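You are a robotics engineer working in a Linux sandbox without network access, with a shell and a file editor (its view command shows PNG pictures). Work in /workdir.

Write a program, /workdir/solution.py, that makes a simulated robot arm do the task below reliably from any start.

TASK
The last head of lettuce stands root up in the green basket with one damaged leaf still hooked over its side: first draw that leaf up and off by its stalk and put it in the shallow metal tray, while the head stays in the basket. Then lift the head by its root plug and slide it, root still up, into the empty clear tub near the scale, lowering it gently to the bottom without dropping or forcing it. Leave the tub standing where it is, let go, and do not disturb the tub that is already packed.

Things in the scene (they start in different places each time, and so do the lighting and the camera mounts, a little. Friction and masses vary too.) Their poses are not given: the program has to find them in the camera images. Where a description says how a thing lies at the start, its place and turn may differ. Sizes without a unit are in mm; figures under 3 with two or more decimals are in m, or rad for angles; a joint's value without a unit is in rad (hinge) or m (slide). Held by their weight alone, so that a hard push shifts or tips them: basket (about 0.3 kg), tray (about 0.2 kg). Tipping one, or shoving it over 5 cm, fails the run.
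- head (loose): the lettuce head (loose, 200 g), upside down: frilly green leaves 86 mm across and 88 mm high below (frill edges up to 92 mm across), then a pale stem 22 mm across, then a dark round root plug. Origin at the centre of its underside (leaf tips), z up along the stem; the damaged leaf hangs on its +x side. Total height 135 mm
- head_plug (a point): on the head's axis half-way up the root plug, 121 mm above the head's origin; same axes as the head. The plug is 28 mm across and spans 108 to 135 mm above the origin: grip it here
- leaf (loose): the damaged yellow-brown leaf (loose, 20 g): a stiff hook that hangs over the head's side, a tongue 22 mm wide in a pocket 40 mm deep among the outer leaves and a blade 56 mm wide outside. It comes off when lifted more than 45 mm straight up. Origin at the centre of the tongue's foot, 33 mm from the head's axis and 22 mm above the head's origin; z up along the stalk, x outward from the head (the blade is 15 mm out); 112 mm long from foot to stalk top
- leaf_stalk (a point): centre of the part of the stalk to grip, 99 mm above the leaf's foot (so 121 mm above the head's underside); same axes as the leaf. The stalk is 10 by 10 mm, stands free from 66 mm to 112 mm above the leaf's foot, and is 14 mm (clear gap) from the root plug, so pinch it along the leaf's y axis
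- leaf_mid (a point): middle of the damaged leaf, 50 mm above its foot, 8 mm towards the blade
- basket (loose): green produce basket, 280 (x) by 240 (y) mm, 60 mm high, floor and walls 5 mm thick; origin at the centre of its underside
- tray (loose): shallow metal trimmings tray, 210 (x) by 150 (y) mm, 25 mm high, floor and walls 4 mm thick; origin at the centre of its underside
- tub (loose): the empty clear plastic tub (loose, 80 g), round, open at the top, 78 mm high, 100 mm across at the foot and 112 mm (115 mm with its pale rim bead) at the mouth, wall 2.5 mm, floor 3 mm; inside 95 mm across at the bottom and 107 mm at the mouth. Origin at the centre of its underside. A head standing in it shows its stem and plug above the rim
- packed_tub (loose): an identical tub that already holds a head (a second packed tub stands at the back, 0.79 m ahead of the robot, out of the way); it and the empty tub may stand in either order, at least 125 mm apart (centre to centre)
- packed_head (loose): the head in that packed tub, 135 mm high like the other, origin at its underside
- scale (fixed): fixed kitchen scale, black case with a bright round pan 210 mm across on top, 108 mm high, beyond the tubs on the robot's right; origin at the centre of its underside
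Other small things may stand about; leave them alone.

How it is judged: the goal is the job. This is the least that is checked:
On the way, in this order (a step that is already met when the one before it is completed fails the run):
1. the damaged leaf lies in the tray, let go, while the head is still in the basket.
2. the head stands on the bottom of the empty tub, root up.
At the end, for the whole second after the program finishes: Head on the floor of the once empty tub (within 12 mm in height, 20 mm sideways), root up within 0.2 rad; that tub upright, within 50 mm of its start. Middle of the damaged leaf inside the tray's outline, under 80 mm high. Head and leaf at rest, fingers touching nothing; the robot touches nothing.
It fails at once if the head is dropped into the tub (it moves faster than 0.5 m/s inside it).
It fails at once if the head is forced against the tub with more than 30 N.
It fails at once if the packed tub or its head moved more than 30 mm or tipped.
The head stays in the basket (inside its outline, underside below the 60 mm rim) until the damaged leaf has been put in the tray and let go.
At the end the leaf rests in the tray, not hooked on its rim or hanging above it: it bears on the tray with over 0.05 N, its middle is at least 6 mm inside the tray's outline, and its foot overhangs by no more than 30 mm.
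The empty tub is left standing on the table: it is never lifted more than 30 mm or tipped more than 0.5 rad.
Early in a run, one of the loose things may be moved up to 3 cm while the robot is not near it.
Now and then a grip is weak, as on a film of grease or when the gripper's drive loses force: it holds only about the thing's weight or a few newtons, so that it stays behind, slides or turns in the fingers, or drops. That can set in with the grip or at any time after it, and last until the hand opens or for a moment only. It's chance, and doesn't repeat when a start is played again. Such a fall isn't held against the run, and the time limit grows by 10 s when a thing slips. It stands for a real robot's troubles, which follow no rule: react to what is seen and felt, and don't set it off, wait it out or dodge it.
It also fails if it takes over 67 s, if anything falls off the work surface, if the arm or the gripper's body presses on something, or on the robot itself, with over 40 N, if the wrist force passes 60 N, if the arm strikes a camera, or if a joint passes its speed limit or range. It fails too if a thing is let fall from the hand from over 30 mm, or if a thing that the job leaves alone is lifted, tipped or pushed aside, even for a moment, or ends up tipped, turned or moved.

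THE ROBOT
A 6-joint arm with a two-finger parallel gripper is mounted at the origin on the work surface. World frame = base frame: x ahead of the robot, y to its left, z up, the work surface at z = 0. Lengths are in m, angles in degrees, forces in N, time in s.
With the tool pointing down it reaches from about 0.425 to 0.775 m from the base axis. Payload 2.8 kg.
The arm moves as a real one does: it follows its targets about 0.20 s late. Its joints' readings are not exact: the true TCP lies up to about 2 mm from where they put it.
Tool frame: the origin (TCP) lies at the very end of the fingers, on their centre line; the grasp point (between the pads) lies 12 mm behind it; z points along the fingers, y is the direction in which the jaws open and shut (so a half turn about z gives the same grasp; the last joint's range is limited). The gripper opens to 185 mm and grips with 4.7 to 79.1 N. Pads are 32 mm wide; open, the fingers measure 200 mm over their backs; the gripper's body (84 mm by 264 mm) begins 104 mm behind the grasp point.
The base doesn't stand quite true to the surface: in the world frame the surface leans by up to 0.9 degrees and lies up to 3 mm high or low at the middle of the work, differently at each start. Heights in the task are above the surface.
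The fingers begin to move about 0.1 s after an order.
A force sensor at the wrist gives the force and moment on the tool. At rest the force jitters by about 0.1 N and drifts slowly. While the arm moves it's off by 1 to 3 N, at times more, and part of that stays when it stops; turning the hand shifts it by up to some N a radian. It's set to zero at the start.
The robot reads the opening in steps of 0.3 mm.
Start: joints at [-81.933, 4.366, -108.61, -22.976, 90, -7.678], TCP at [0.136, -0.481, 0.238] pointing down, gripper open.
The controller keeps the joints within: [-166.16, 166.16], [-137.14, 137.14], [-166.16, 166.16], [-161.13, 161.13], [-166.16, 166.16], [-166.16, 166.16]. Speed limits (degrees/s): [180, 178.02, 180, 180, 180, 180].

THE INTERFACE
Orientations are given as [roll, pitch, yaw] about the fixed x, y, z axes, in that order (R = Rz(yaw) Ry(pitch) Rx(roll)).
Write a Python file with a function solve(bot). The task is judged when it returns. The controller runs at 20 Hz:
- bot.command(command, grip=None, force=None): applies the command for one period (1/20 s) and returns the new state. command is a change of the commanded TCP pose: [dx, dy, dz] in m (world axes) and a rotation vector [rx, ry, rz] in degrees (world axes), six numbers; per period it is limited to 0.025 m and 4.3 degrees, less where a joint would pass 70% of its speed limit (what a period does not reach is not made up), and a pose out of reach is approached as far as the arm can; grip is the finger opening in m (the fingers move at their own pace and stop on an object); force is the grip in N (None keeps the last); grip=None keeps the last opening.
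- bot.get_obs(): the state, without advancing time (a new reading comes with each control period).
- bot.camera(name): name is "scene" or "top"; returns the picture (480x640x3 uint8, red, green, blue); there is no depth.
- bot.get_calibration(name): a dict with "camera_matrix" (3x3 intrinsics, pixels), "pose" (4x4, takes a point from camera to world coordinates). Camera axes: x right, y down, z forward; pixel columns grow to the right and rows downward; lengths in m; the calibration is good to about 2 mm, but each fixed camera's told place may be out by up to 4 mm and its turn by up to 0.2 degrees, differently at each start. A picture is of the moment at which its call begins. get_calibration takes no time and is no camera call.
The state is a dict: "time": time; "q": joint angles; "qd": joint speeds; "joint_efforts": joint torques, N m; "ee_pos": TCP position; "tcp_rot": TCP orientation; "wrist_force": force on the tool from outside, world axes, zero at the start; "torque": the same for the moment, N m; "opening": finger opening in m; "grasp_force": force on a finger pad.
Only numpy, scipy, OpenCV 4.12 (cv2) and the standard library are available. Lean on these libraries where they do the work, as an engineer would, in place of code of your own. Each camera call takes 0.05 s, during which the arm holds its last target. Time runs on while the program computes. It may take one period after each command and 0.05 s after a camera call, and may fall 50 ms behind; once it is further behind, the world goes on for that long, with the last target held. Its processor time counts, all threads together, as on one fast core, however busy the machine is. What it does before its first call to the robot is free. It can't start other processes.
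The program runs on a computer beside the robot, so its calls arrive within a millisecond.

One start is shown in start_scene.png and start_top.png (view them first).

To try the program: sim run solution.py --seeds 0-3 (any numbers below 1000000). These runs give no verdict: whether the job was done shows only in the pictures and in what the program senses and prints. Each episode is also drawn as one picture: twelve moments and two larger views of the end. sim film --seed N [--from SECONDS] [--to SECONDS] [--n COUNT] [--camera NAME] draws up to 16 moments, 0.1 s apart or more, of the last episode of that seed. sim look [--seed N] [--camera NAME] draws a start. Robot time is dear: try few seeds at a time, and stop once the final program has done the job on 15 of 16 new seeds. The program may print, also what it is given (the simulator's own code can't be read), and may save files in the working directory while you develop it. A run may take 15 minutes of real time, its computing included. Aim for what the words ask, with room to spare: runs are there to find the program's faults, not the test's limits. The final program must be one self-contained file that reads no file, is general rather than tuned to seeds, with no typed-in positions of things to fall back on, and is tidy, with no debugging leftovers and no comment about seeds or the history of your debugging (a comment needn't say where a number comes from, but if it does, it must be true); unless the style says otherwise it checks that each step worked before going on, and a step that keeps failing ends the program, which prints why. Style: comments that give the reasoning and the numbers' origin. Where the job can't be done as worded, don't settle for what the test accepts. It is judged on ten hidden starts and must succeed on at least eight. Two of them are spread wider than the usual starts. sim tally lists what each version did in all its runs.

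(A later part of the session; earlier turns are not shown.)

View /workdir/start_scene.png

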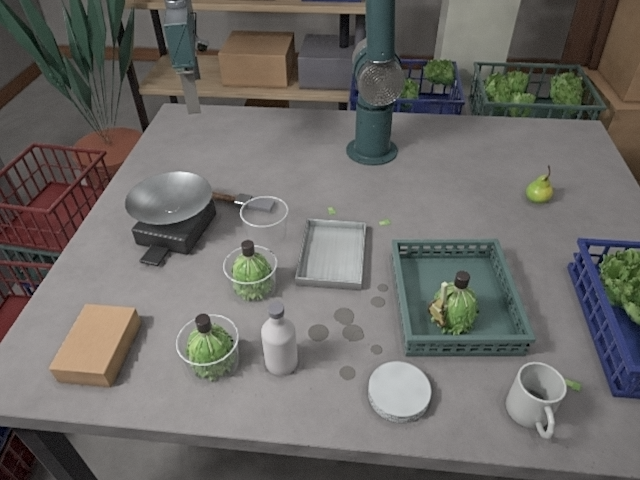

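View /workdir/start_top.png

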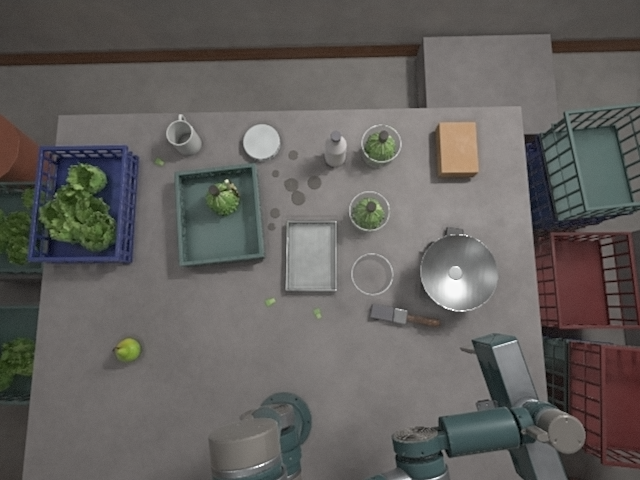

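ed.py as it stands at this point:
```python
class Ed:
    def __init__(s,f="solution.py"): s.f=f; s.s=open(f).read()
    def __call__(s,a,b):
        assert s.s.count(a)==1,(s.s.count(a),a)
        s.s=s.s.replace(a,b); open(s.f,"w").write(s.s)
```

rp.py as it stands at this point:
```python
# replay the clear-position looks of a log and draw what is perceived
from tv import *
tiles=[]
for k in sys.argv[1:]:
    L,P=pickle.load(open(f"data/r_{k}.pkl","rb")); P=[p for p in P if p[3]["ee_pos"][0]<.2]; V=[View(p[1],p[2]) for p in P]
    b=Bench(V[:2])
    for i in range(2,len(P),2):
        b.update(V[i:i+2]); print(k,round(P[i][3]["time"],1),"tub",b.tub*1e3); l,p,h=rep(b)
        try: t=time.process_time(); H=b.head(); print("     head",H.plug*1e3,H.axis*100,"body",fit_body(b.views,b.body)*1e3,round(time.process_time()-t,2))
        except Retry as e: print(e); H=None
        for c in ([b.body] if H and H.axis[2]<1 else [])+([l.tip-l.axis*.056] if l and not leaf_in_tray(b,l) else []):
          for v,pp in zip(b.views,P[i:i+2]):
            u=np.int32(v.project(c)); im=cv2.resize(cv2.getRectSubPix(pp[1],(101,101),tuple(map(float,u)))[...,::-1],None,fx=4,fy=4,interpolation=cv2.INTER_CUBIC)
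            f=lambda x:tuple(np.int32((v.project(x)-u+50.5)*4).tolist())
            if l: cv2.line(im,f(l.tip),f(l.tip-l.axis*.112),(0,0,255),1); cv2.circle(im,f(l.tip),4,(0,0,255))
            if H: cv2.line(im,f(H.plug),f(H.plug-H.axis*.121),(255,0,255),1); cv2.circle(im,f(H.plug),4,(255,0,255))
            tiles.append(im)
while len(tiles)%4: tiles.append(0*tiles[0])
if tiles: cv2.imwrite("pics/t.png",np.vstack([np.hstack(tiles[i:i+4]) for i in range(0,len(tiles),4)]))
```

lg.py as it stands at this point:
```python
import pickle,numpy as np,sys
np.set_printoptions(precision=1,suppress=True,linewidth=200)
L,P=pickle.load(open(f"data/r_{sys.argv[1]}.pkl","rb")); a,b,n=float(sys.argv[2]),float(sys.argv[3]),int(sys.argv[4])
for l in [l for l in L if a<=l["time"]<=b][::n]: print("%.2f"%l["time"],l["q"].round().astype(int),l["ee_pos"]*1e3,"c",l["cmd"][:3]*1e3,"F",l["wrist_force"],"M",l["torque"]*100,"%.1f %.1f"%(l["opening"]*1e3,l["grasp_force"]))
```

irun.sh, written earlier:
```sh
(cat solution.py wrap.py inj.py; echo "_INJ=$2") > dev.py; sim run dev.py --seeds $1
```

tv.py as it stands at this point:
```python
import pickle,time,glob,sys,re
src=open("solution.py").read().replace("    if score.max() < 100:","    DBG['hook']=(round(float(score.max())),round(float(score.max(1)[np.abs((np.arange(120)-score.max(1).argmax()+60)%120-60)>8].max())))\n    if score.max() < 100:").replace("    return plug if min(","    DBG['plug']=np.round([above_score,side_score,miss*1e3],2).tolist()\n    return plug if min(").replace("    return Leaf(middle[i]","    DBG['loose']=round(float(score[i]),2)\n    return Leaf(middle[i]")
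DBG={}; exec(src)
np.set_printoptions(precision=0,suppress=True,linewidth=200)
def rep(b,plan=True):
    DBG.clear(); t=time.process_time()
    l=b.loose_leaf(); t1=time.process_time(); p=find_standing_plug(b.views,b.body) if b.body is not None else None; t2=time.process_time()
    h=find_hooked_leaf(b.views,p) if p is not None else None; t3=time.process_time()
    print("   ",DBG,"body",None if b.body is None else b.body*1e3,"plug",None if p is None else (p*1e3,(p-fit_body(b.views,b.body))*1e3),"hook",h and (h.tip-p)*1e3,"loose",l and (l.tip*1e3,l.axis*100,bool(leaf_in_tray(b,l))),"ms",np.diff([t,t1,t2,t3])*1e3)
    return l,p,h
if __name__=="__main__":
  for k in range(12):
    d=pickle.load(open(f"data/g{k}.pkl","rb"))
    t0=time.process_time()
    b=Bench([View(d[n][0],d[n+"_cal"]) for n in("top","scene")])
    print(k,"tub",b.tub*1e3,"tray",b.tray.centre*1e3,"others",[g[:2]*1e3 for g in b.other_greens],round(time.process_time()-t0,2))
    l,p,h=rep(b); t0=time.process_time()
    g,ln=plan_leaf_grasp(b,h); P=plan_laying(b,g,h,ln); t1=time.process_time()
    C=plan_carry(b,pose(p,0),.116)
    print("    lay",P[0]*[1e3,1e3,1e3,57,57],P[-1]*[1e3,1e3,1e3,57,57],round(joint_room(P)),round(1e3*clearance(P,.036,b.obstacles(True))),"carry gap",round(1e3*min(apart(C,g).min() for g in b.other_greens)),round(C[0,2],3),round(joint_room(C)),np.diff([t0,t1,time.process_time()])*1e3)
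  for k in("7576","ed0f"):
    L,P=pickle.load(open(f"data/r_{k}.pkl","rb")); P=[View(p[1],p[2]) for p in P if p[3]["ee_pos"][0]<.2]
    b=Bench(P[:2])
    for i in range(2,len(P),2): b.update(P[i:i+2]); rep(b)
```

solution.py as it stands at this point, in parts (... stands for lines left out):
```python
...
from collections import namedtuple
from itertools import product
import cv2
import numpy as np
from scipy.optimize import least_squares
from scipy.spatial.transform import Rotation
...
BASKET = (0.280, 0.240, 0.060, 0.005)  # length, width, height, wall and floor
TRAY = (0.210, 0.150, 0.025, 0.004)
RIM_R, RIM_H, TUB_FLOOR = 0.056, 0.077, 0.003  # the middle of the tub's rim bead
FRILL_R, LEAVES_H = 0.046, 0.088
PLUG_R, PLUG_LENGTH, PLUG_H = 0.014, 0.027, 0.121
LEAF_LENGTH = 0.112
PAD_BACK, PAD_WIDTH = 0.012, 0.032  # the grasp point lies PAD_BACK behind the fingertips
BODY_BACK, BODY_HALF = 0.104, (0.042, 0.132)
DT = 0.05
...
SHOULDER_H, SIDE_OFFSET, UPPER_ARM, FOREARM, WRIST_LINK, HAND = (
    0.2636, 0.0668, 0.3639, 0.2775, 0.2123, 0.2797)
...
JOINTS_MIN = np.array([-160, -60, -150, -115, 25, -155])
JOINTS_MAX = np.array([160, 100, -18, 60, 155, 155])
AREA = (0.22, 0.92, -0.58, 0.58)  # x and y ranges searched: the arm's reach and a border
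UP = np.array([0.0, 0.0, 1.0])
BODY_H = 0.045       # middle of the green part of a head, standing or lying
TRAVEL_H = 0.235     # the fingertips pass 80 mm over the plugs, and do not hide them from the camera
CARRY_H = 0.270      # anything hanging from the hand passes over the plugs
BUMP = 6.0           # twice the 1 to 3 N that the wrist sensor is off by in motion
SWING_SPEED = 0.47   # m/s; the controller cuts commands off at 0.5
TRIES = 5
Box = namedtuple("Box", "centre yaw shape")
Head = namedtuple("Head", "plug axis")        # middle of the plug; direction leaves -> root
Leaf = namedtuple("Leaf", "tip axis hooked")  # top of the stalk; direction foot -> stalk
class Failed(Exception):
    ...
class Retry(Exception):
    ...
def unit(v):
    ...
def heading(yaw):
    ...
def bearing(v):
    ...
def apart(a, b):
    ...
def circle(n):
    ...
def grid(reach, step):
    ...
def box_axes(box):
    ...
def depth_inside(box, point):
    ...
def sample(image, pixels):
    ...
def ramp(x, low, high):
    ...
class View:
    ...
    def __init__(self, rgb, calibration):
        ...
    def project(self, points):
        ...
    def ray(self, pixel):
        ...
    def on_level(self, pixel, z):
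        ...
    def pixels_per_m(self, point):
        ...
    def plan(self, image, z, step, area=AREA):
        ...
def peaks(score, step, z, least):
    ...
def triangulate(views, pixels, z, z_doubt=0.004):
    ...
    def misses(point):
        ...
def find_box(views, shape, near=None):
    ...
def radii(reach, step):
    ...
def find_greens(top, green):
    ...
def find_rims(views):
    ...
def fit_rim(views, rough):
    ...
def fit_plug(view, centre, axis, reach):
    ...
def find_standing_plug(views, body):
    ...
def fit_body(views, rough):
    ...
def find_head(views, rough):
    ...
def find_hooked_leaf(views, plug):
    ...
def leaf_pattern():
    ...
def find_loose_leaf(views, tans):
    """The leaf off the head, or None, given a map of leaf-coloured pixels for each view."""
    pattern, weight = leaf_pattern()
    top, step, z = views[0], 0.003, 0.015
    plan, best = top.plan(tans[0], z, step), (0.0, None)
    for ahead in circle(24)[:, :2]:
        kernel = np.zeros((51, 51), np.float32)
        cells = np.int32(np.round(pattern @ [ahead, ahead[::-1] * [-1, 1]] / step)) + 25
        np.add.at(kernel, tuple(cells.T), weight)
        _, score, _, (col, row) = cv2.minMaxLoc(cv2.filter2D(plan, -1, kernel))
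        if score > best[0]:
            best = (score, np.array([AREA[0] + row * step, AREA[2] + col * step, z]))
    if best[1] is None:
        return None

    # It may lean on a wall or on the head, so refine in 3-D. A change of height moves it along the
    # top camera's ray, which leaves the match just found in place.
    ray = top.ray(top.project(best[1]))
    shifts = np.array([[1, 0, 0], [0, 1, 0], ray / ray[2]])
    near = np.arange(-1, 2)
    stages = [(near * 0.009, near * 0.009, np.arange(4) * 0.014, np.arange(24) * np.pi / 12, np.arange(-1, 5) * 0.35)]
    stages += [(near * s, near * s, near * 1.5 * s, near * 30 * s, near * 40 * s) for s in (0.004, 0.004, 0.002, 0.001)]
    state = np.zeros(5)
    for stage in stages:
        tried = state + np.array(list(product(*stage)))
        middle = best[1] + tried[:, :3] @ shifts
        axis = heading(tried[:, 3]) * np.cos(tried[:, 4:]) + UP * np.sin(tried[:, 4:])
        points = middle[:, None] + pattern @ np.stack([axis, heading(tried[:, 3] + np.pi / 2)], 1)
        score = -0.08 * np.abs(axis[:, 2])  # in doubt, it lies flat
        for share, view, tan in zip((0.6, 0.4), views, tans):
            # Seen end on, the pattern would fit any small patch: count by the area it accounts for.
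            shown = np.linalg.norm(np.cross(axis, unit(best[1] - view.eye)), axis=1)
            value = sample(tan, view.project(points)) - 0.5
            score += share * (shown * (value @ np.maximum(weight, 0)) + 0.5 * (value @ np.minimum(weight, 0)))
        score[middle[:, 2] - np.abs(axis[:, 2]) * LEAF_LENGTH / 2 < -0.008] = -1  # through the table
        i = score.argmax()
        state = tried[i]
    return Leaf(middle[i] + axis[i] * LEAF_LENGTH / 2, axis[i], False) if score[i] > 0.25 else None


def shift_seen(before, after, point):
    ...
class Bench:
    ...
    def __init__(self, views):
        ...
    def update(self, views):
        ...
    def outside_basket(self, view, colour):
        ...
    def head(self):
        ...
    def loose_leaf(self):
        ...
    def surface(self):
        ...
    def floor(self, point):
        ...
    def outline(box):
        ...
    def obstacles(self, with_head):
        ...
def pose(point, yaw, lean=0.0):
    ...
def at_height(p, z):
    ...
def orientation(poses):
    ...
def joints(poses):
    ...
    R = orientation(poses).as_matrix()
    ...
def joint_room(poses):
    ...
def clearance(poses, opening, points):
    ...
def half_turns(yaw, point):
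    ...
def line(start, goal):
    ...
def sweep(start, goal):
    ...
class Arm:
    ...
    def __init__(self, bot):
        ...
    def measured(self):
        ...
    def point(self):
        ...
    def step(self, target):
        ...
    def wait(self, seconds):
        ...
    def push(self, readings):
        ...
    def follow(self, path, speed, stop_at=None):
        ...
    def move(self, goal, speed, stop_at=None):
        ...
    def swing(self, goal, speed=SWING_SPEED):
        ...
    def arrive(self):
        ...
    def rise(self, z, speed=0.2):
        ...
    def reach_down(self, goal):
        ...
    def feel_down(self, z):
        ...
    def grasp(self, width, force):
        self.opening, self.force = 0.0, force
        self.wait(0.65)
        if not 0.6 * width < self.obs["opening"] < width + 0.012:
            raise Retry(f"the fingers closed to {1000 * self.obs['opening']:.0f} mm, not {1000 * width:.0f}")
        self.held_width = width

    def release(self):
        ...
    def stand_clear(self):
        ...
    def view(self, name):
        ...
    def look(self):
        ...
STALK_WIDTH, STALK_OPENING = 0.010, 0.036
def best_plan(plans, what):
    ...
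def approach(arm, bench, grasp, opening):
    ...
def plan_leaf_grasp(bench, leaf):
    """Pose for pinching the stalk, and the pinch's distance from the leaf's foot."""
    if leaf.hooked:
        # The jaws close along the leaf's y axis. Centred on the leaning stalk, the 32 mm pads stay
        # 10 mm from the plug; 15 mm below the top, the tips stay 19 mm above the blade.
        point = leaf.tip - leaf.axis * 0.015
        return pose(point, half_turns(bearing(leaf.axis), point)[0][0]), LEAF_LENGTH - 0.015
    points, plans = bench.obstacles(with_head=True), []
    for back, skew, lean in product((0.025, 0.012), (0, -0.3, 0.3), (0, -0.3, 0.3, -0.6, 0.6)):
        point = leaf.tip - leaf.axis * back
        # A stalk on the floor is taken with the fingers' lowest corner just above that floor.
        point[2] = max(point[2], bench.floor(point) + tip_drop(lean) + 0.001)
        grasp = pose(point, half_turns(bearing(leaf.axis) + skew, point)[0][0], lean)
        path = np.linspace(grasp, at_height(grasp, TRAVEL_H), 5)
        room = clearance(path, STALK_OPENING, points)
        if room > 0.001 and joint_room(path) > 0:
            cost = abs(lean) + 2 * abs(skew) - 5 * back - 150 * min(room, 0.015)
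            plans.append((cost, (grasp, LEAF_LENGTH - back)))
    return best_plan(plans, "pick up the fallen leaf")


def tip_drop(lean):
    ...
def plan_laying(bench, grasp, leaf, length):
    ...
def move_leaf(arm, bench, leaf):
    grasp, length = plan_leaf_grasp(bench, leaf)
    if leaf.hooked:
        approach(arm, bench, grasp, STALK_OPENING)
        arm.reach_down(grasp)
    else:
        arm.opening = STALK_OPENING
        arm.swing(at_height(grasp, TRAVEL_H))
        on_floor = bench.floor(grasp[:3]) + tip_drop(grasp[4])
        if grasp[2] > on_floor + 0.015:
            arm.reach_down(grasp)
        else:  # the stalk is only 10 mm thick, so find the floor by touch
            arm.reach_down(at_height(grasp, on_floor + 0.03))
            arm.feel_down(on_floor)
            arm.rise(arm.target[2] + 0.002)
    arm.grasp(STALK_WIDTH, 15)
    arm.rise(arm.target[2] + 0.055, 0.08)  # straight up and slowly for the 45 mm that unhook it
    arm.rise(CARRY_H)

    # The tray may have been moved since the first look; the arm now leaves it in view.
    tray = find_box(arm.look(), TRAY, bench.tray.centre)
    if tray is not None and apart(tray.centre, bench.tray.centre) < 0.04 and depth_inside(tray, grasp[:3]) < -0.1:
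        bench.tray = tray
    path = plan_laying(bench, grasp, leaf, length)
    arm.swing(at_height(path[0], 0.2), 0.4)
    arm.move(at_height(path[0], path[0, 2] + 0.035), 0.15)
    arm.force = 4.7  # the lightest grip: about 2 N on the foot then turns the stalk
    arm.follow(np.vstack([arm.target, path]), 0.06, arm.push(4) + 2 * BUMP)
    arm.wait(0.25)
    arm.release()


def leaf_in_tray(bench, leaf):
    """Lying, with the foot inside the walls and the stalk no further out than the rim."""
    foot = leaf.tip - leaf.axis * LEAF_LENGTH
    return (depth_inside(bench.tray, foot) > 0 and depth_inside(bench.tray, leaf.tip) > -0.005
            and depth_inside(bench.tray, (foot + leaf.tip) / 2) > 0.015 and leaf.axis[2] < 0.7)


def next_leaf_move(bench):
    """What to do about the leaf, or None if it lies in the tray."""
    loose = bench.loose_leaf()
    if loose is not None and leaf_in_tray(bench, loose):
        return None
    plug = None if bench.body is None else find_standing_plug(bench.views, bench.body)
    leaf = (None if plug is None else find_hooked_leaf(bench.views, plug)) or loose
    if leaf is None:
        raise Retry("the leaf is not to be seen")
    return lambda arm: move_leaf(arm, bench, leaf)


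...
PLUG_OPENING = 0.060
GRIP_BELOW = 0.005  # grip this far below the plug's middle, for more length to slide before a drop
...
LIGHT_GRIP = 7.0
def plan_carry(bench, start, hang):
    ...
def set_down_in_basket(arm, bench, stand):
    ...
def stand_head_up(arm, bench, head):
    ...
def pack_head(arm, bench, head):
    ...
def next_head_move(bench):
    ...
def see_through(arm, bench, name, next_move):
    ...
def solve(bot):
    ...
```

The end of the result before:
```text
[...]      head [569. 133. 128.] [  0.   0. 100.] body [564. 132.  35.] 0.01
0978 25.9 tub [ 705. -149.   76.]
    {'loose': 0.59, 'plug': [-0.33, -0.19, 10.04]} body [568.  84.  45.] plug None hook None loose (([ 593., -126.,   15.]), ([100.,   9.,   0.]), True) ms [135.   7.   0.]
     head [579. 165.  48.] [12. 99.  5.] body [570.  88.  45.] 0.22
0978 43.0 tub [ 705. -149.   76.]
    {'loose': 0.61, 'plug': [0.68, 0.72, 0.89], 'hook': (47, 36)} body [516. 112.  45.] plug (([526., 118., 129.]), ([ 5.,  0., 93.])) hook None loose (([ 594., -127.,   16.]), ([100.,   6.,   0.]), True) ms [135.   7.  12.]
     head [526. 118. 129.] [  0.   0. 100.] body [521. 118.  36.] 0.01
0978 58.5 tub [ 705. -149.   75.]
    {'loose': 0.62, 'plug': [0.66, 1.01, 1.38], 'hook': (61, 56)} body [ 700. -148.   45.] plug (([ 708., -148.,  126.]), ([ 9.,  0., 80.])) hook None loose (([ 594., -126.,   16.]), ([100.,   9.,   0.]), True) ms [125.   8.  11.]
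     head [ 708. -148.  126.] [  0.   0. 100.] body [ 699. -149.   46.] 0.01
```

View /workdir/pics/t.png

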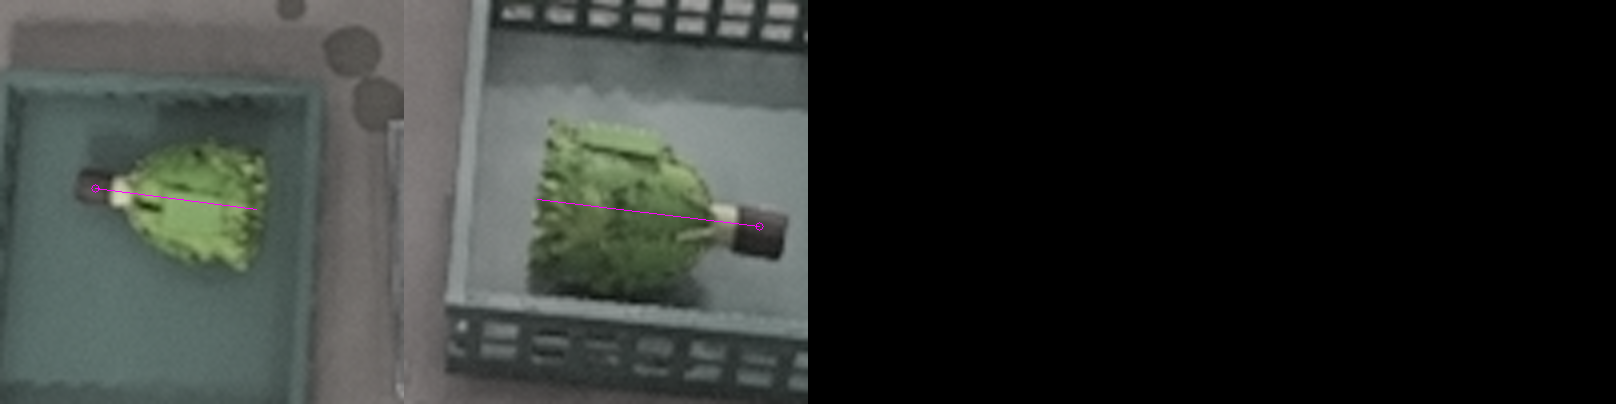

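```bash
cd /workdir; python3 - <<'E'
from tv import *
d=pickle.load(open("/workdir/data/g0.pkl","rb")); V=[View(d[n][0],d[n+"_cal"]) for n in("top","scene")]
cv2.imwrite("pics/t.png",np.hstack([cv2.resize(d["top"][0][110:290,0:200,::-1],None,fx=4,fy=4),cv2.resize(d["scene"][0][230:410,440:640,::-1],None,fx=4,fy=4)]))
print(triangulate(V,[(108,268),(578,247)],.1,1),triangulate(V,[(166,141),(543,386)],.1,1))
E
```

View /workdir/pics/t.png

```text
(array([0., 0., 0.]), np.float64(0.009390844633929585)) (array([1., 0., 0.]), np.float64(0.00288841525499395))
```

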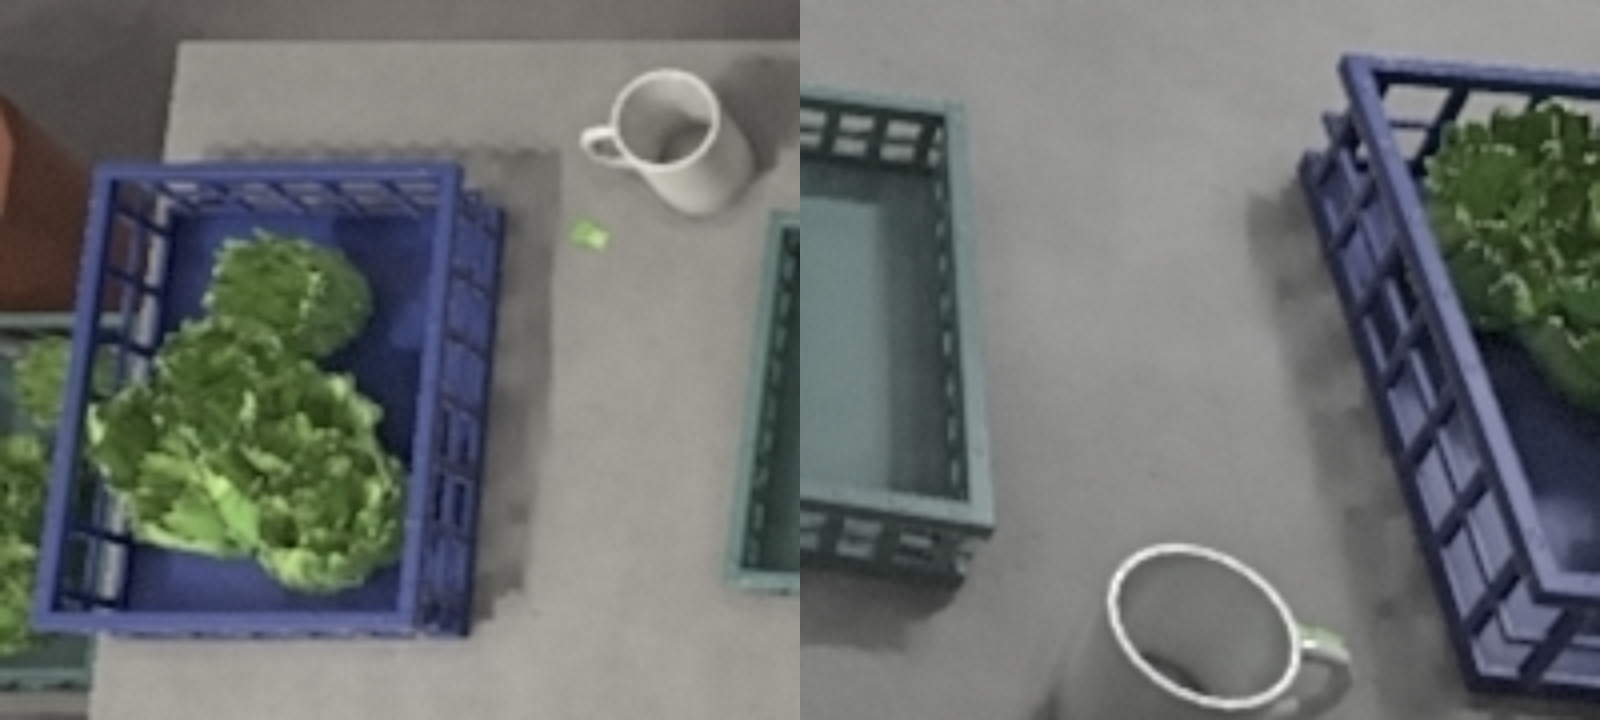

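```bash
cd /workdir; python3 - <<'E'
from tv import *
d=pickle.load(open("/workdir/data/g0.pkl","rb")); V=[View(d[n][0],d[n+"_cal"]) for n in("top","scene")]
print(triangulate(V,[(103,266),(575.5,244.5)],.1,1)[0]*1e3,triangulate(V,[(166,140),(541,386)],.1,1)[0]*1e3)
from ed import Ed
R=Ed()
R("        self.green = ramp(","        self.blue = ramp(-yellow, 0.04, 0.08)\n        self.green = ramp(")
R('''        self.tub = None
        self.update''','''        # The blue crate beside the basket matters only to a hand that reaches low for a fallen thing.
        step = 0.015
        cells = np.argwhere(views[0].plan(views[0].blue, CRATE_H, step) > 0.5)
        self.crate = np.column_stack([cells * step + [AREA[0], AREA[2]], np.full(len(cells), CRATE_H)])
        self.tub = None
        self.update''')
R("        points += [ring * RIM_R","        points += [self.crate]\n        points += [ring * RIM_R")
R("TRAVEL_H = 0.235","CRATE_H = 0.115      # the crate's rim, triangulated from the pictures\nTRAVEL_H = 0.235")
R("min(above_score, side_score) > 0.5 and miss","min(above_score, side_score) > 0.35 and miss")
R("    return plug if min(","    # A standing plug scores 0.6 to 1.5; where there is none, about 0.\n    return plug if min(")
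E
sh irun.sh 7 "[(.01,2.7)]"; sh irun.sh 8 "[(.028,2.9)]"; sh irun.sh 9 "[(.01,2.1)]"
```

```text
[462. 464. 105.] [837. 314. 103.]
seed 7: ran (44.74 s, 0.94 s of it while the program computed)
  peaks (forces smoothed over 0.04 s; joint_speed as a share of its limit): {'wrist_N': 13.64, 'joint_speed': 0.51}
  printed:
    injected 0.01 2.7
    leaf into tray: it slipped out of the fingers (8.7 s)
    leaf into tray: done at 26.9 s
    head into tub: done at 43.2 s
    LOG 5994
seed 7 drawn, picture: /workdir/pics/film_23_7.png
1 run
seed 8: ran (42.71 s, 0.81 s of it while the program computed)
  peaks (forces smoothed over 0.04 s; joint_speed as a share of its limit): {'wrist_N': 9.19, 'joint_speed': 0.34}
  printed:
    leaf into tray: done at 15.7 s
    injected 0.028 2.9
    head into tub: it slipped out of the fingers (24.6 s)
    head into tub: done at 41.2 s
    LOG 8e38
seed 8 drawn, picture: /workdir/pics/film_24_8.png
1 run
seed 9: ran (52.1 s, 1.5 s of it while the program computed)
  peaks (forces smoothed over 0.04 s; joint_speed as a share of its limit): {'wrist_N': 3.7, 'joint_speed': 0.29}
  printed:
    injected 0.01 2.1
    leaf into tray: it slipped out of the fingers (8.3 s)
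    leaf into tray: the fingers closed to 0 mm, not 10 (16.9 s)
    leaf into tray: the fingers closed to 0 mm, not 10 (26.7 s)
    leaf into tray: the fingers closed to 0 mm, not 10 (36.5 s)
    leaf into tray: the fingers closed to 0 mm, not 10 (46.3 s)
    Stopped: 'leaf into tray' is still not done after 5 tries
    LOG 1b3b
seed 9 drawn, picture: /workdir/pics/film_25_9.png
1 run
```

```bash
cd /workdir; sed -i 's/^CRATE_H = 0.115      # the crate.s rim, triangulated from the pictures/CRATE_H = 0.110      # the crate'"'"'s rim triangulates to 105 mm; 5 mm are added for doubt/' solution.py; python3 rp.py 5994 8e38 1b3b| sed 's/array//g'; python3 lg.py 1b3b 14.5 17 4
```

View /workdir/pics/t.png

View /workdir/pics/film_23_7.png

```text
5994 11.4 tub [ 389. -295.   78.]
    {'loose': 0.47, 'plug': [0.87, 1.12, 2.02], 'hook': (56, 23)} body [532. 172.  45.] plug (([539., 181., 130.]), ([ 1.,  1., 92.])) hook None loose (([538., 140.,  99.]), ([-16.,  69.,  70.]), False) ms [130.   7.  11.]
     head [539. 181. 130.] [  0.   0. 100.] body [538. 180.  38.] 0.01
5994 26.9 tub [ 389. -295.   78.]
    {'loose': 0.61, 'plug': [0.84, 1.08, 2.14], 'hook': (24, 15)} body [532. 172.  45.] plug (([539., 181., 130.]), ([ 1.,  1., 91.])) hook None loose (([ 401., -128.,   21.]), ([-100.,    0.,    8.]), True) ms [142.   7.  13.]
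     head [539. 181. 130.] [  0.   0. 100.] body [538. 180.  39.] 0.01
5994 43.2 tub [ 389. -295.   78.]
    {'loose': 0.63, 'plug': [0.98, 1.38, 2.15], 'hook': (52, 49)} body [ 388. -292.   45.] plug (([ 392., -295.,  126.]), ([ 2., -3., 82.])) hook None loose (([ 400., -129.,   14.]), ([-100.,   -3.,    0.]), True) ms [138.   7.  12.]
     head [ 392. -295.  126.] [  0.   0. 100.] body [ 390. -292.   44.] 0.01
8e38 15.7 tub [ 553. -327.   76.]
    {'loose': 0.54, 'plug': [1.0, 0.9, 0.78], 'hook': (35, 29)} body [492. 232.  45.] plug (([501., 244., 127.]), ([ 3.,  3., 97.])) hook None loose (([581.,  32.,  12.]), ([99., 12.,  0.]), True) ms [127.   7.  11.]
     head [501. 244. 127.] [  0.   0. 100.] body [499. 242.  30.] 0.01
8e38 27.1 tub [ 553. -327.   76.]
    {'loose': 0.56, 'plug': [0.76, 1.07, 3.19], 'hook': (32, 19)} body [ 524. -140.   45.] plug (([ 535., -136.,  123.]), ([ 6.,  1., 94.])) hook None loose (([581.,  32.,  12.]), ([99., 12.,  0.]), True) ms [130.   7.  12.]
     head [ 535. -136.  123.] [  0.   0. 100.] body [ 529. -137.   29.] 0.01
8e38 41.2 tub [ 553. -327.   75.]
    {'loose': 0.61, 'plug': [0.78, 1.02, 2.22], 'hook': (77, 67)} body [ 548. -324.   45.] plug (([ 553., -328.,  125.]), ([ 7., -1., 76.])) hook None loose (([581.,  31.,  12.]), ([100.,   9.,   0.]), True) ms [138.   7.  10.]
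     head [ 553. -328.  125.] [  0.   0. 100.] body [ 546. -327.   49.] 0.01
1b3b 11.2 tub [ 673. -188.   79.]
    {'loose': 0.49, 'plug': [1.02, 1.13, 1.18], 'hook': (122, 53)} body [604. 208.  45.] plug (([616., 218., 130.]), ([ 4.,  5., 92.])) hook [47. 14.  8.] loose (([703., 299.,  36.]), ([23., 97.,  4.]), False) ms [122.   7.  12.]
     head [616. 218. 130.] [  0.   0. 100.] body [612. 213.  38.] 0.01
1b3b 21.0 tub [ 673. -188.   79.]
    {'loose': 0.48, 'plug': [1.02, 1.11, 1.18], 'hook': (123, 53)} body [604. 208.  45.] plug (([616., 218., 130.]), ([ 4.,  5., 92.])) hook [47. 14.  8.] loose (([702., 299.,  36.]), ([20., 98.,  4.]), False) ms [139.   7.  13.]
     head [616. 218. 130.] [  0.   0. 100.] body [612. 213.  38.] 0.01
1b3b 30.8 tub [ 673. -188.   79.]
    {'loose': 0.49, 'plug': [1.02, 1.09, 1.12], 'hook': (123, 69)} body [604. 208.  45.] plug (([615., 218., 130.]), ([ 4.,  5., 92.])) hook [47. 15.  8.] loose (([702., 299.,  36.]), ([20., 98.,  4.]), False) ms [126.   6.  13.]
     head [615. 218. 130.] [  0.   0. 100.] body [612. 213.  38.] 0.01
1b3b 40.6 tub [ 673. -188.   79.]
    {'loose': 0.5, 'plug': [1.03, 1.1, 1.12], 'hook': (120, 68)} body [604. 208.  45.] plug (([615., 218., 130.]), ([ 4.,  4., 92.])) hook [47. 15.  8.] loose (([702., 300.,  34.]), ([20., 98.,  4.]), False) ms [128.   7.  13.]
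     head [615. 218. 130.] [  0.   0. 100.] body [611. 213.  38.] 0.01
1b3b 50.4 tub [ 673. -188.   79.]
    {'loose': 0.49, 'plug': [1.01, 1.08, 1.18], 'hook': (119, 68)} body [604. 212.  45.] plug (([616., 218., 130.]), ([ 4.,  4., 92.])) hook [47. 15.  8.] loose (([702., 299.,  36.]), ([20., 98.,  4.]), False) ms [129.   6.  13.]
     head [616. 218. 130.] [  0.   0. 100.] body [611. 213.  38.] 0.01
14.50 [ 14  36 -66 -12  90  -3] [660.9 229.4 224. ] c [ 0.   0.  -1.6] F [-1.5  2.1 -0.3] M [ 0.8 -1.2 -2.7] 35.9 0.0
14.70 [ 14  36 -67 -13  90  -3] [662.3 230.8 221.5] c [ 0.   0.  -7.2] F [-1.1  2.3  1.7] M [ 1.2 -3.6 -3.3] 35.9 0.0
14.90 [ 14  37 -70 -17  90  -3] [661.3 231.1 197.6] c [ 0.   0.  -7.2] F [-1.5  2.4  0.7] M [ 1.3 -0.4 -2.1] 35.9 0.0
15.10 [ 14  38 -73 -21  90  -3] [660.9 231.  170.1] c [ 0.   0.  -1.6] F [-1.5  3.  -0.8] M [ 0.1 -2.1 -2.8] 35.9 0.0
15.30 [ 14  39 -75 -24  90  -3] [660.4 230.9 154.5] c [ 0.   0.  -2.5] F [-1.5  2.5 -0.6] M [-0.2 -2.5 -1.8] 35.9 0.0
15.50 [ 14  40 -75 -25  90  -3] [661.1 231.1 147.7] c [ 0.   0.  -2.9] F [-1.9  2.5  0.1] M [-0.2 -1.1 -2.7] 35.9 0.0
15.70 [ 14  40 -76 -27  90  -3] [660.4 231.3 135.7] c [ 0.   0.  -2.9] F [-1.8  2.3 -0.1] M [ 0.8 -1.9 -2.4] 35.9 0.0
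15.90 [ 14  41 -77 -29  90  -3] [660.4 231.3 124.2] c [ 0.   0.  -2.5] F [-1.6  2.  -0.1] M [ 0.9 -1.9 -3.4] 35.9 0.0
16.10 [ 14  42 -78 -30  90  -3] [660.  231.2 114.3] c [0. 0. 0.] F [-1.6  3.  -0.6] M [-0.4 -1.9 -3.5] 35.9 0.0
16.30 [ 14  42 -78 -31  90  -3] [660.5 231.2 112.6] c [0. 0. 0.] F [-1.8  2.7 -0.1] M [ 0.3 -1.5 -2.3] 35.9 0.0
16.50 [ 14  42 -78 -31  90  -3] [660.5 231.2 112.4] c [0. 0. 0.] F [-1.7  2.5 -0.1] M [ 0.6 -2.2 -2.5] 15.6 0.0
16.70 [ 14  42 -78 -31  90  -3] [660.4 231.2 112.2] c [0. 0. 0.] F [-1.7  2.4 -0.3] M [ 1.2 -2.3 -3.1] 0.3 0.0
16.90 [ 14  42 -78 -31  90  -3] [660.4 231.2 112.1] c [0. 0. 0.] F [-1.7  2.4 -0. ] M [-0.3 -2.2 -3.1] 0.3 0.0
```

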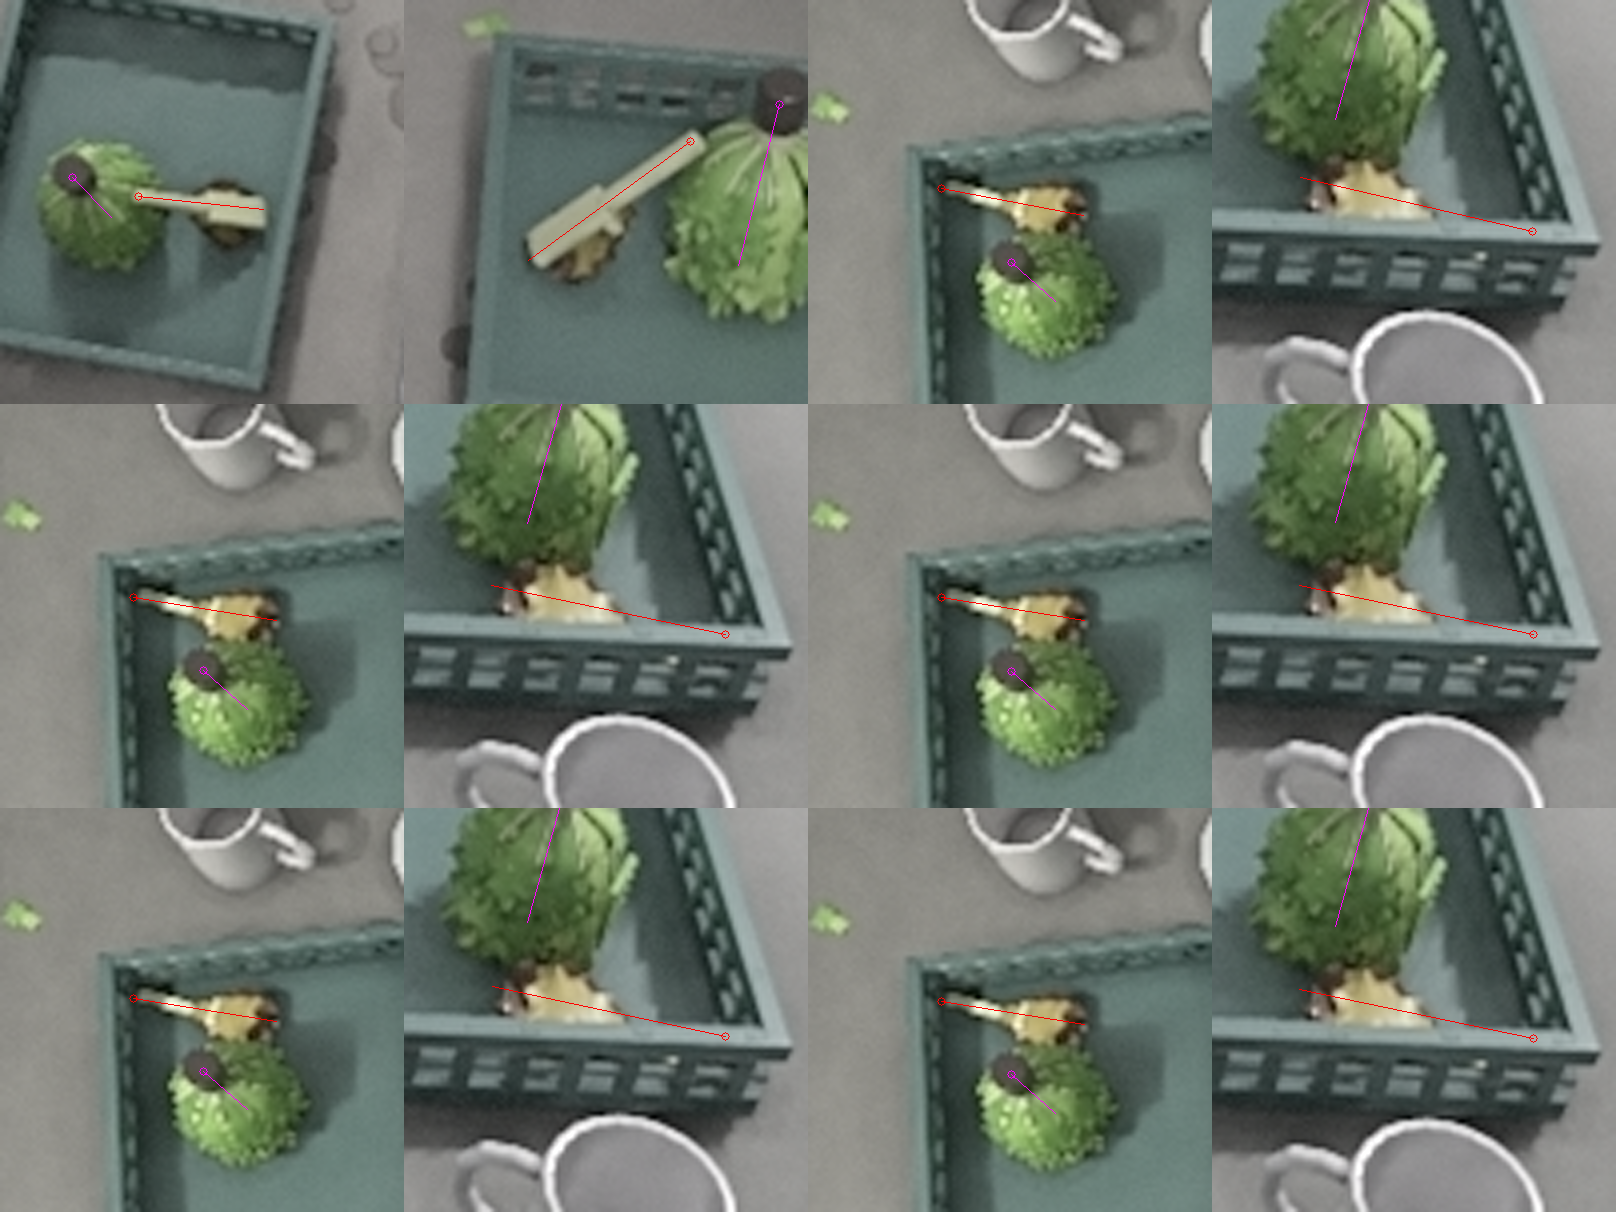

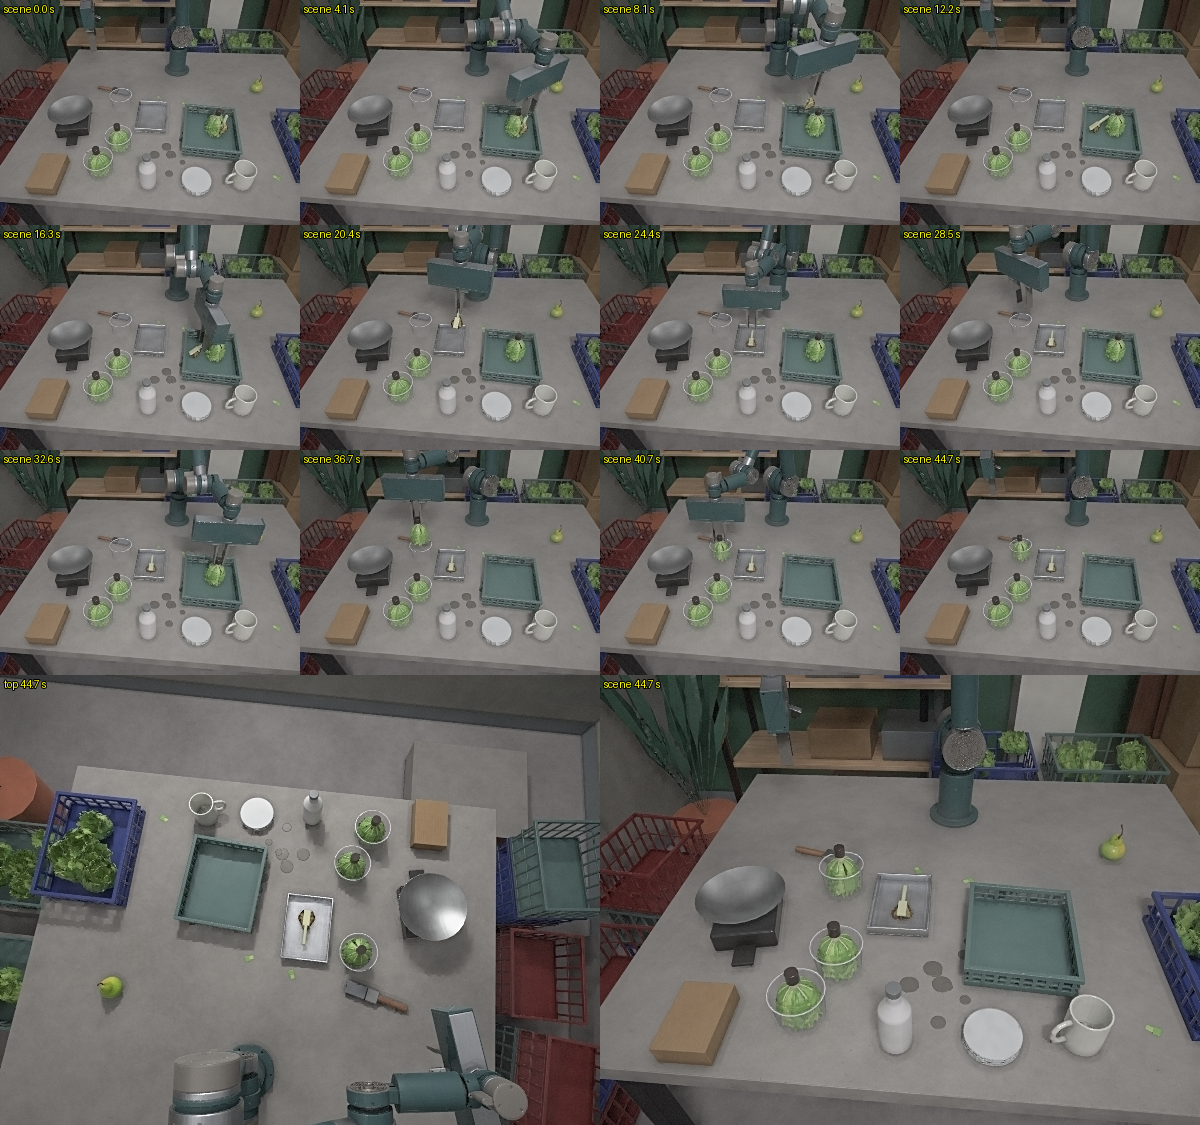

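```bash
cd /workdir; python3 - <<'E'
from ed import Ed
R=Ed()
R('''        score[middle[:, 2] - np.abs(axis[:, 2]) * LEAF_LENGTH / 2 < -0.008] = -1  # through the table
''','''        # Its lower end must rest on something, most likely the table or a floor.
        lowest = middle[:, 2] - np.abs(axis[:, 2]) * LEAF_LENGTH / 2
        score -= 5 * np.abs(lowest - np.clip(lowest, 0.003, 0.020))
''')
R("    return Leaf(middle[i] + axis[i] * LEAF_LENGTH / 2, axis[i], False) if score[i] > 0.25 else None",
"    # A loose leaf scores 0.4 to 0.65, a hooked one 0.25 at most.\n    return Leaf(middle[i] + axis[i] * LEAF_LENGTH / 2, axis[i], False) if score[i] > 0.3 else None")
R('''    leaf = (None if plug is None else find_hooked_leaf(bench.views, plug)) or loose
    if leaf is None:
''','''    leaf = None if plug is None else find_hooked_leaf(bench.views, plug)
    # A whole leaf seen somewhere else outweighs a dot that looks like a hooked stalk.
    if loose is not None and (leaf is None or np.linalg.norm(middle_of(loose) - middle_of(leaf)) > 0.03):
        leaf = loose
    if leaf is None:
''')
R('''def leaf_in_tray(bench, leaf):''','''def middle_of(leaf):
    return leaf.tip - leaf.axis * LEAF_LENGTH / 2


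def leaf_in_tray(bench, leaf):''')
R("(foot + leaf.tip) / 2) > 0.015","middle_of(leaf)) > 0.015")
R("product((0.025, 0.012), (0, -0.3, 0.3)","product((0.036, 0.025, 0.012), (0, -0.3, 0.3)")
R("- 5 * back - 150","+ 5 * abs(back - 0.025) - 150")
R("if grasp[2] > on_floor + 0.015:","if grasp[2] > on_floor + 0.025:")
R("if not 0.6 * width < self.obs[\"opening\"] < width + 0.012:","if not 0.6 * width < self.obs[\"opening\"] < width + 0.02:")
E
cat > pl.py <<'E'
from tv import *
for k in sys.argv[1:]:
    L,P=pickle.load(open(f"data/r_{k}.pkl","rb")); P=[p for p in P if p[3]["ee_pos"][0]<.2]; V=[View(p[1],p[2]) for p in P]
    b=Bench(V[:2]); b.update(V[2:4]); l,p,h=rep(b); t=time.process_time()
    g,n=plan_leaf_grasp(b,l); print(b.basket,g*[1e3,1e3,1e3,57,57],n,clearance(g[None],.036,b.obstacles(True)),plan_laying(b,g,l,n)[[0,-1]]*[1e3,1e3,1e3,57,57],time.process_time()-t)
E
python3 pl.py 1b3b 5994;  python3 tv.py | grep -o "'loose': [-0-9.]*" | xargs
```

```text
    {'loose': 0.44, 'plug': [1.02, 1.13, 1.18], 'hook': (122, 53)} body [604. 208.  45.] plug (array([616., 218., 130.]), array([ 4.,  5., 92.])) hook [47. 14.  8.] loose (array([703., 298.,  22.]), array([ 23.,  97., -12.]), False) ms [149.   8.  15.]
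Box(centre=array([1., 0., 0.]), yaw=np.float64(0.05235987755982989), shape=(0.28, 0.24, 0.06, 0.005)) [695. 263.  27.  76.   0.] 0.07600000000000001 0.006859463960079929 [[544. -47.  23.   3.   0.]
 [544. -47.  23.   3.   0.]] 0.056769649999999894
    {'loose': 0.47, 'plug': [0.87, 1.12, 2.02], 'hook': (56, 23)} body [532. 172.  45.] plug (array([539., 181., 130.]), array([ 1.,  1., 92.])) hook None loose (array([538., 140.,  98.]), array([-12.,  70.,  70.]), False) ms [123.   7.  11.]
Box(centre=array([1., 0., 0.]), yaw=np.float64(-0.05235987755982989), shape=(0.28, 0.24, 0.06, 0.005)) [541. 123.  80.  99.   0.] 0.087 0.004246512638676918 [[ 453. -127.   66.    0.    0.]
 [ 472. -127.   37.    0.    0.]] 0.04773080000000007
loose: 0.24 loose: 0.1 loose: 0.2 loose: 0.23 loose: 0.15 loose: 0.23 loose: 0.24 loose: 0.24 loose: 0.23 loose: 0.21 loose: 0.24 loose: 0.23 loose: 0.46 loose: 0.5 loose: 0.5
```

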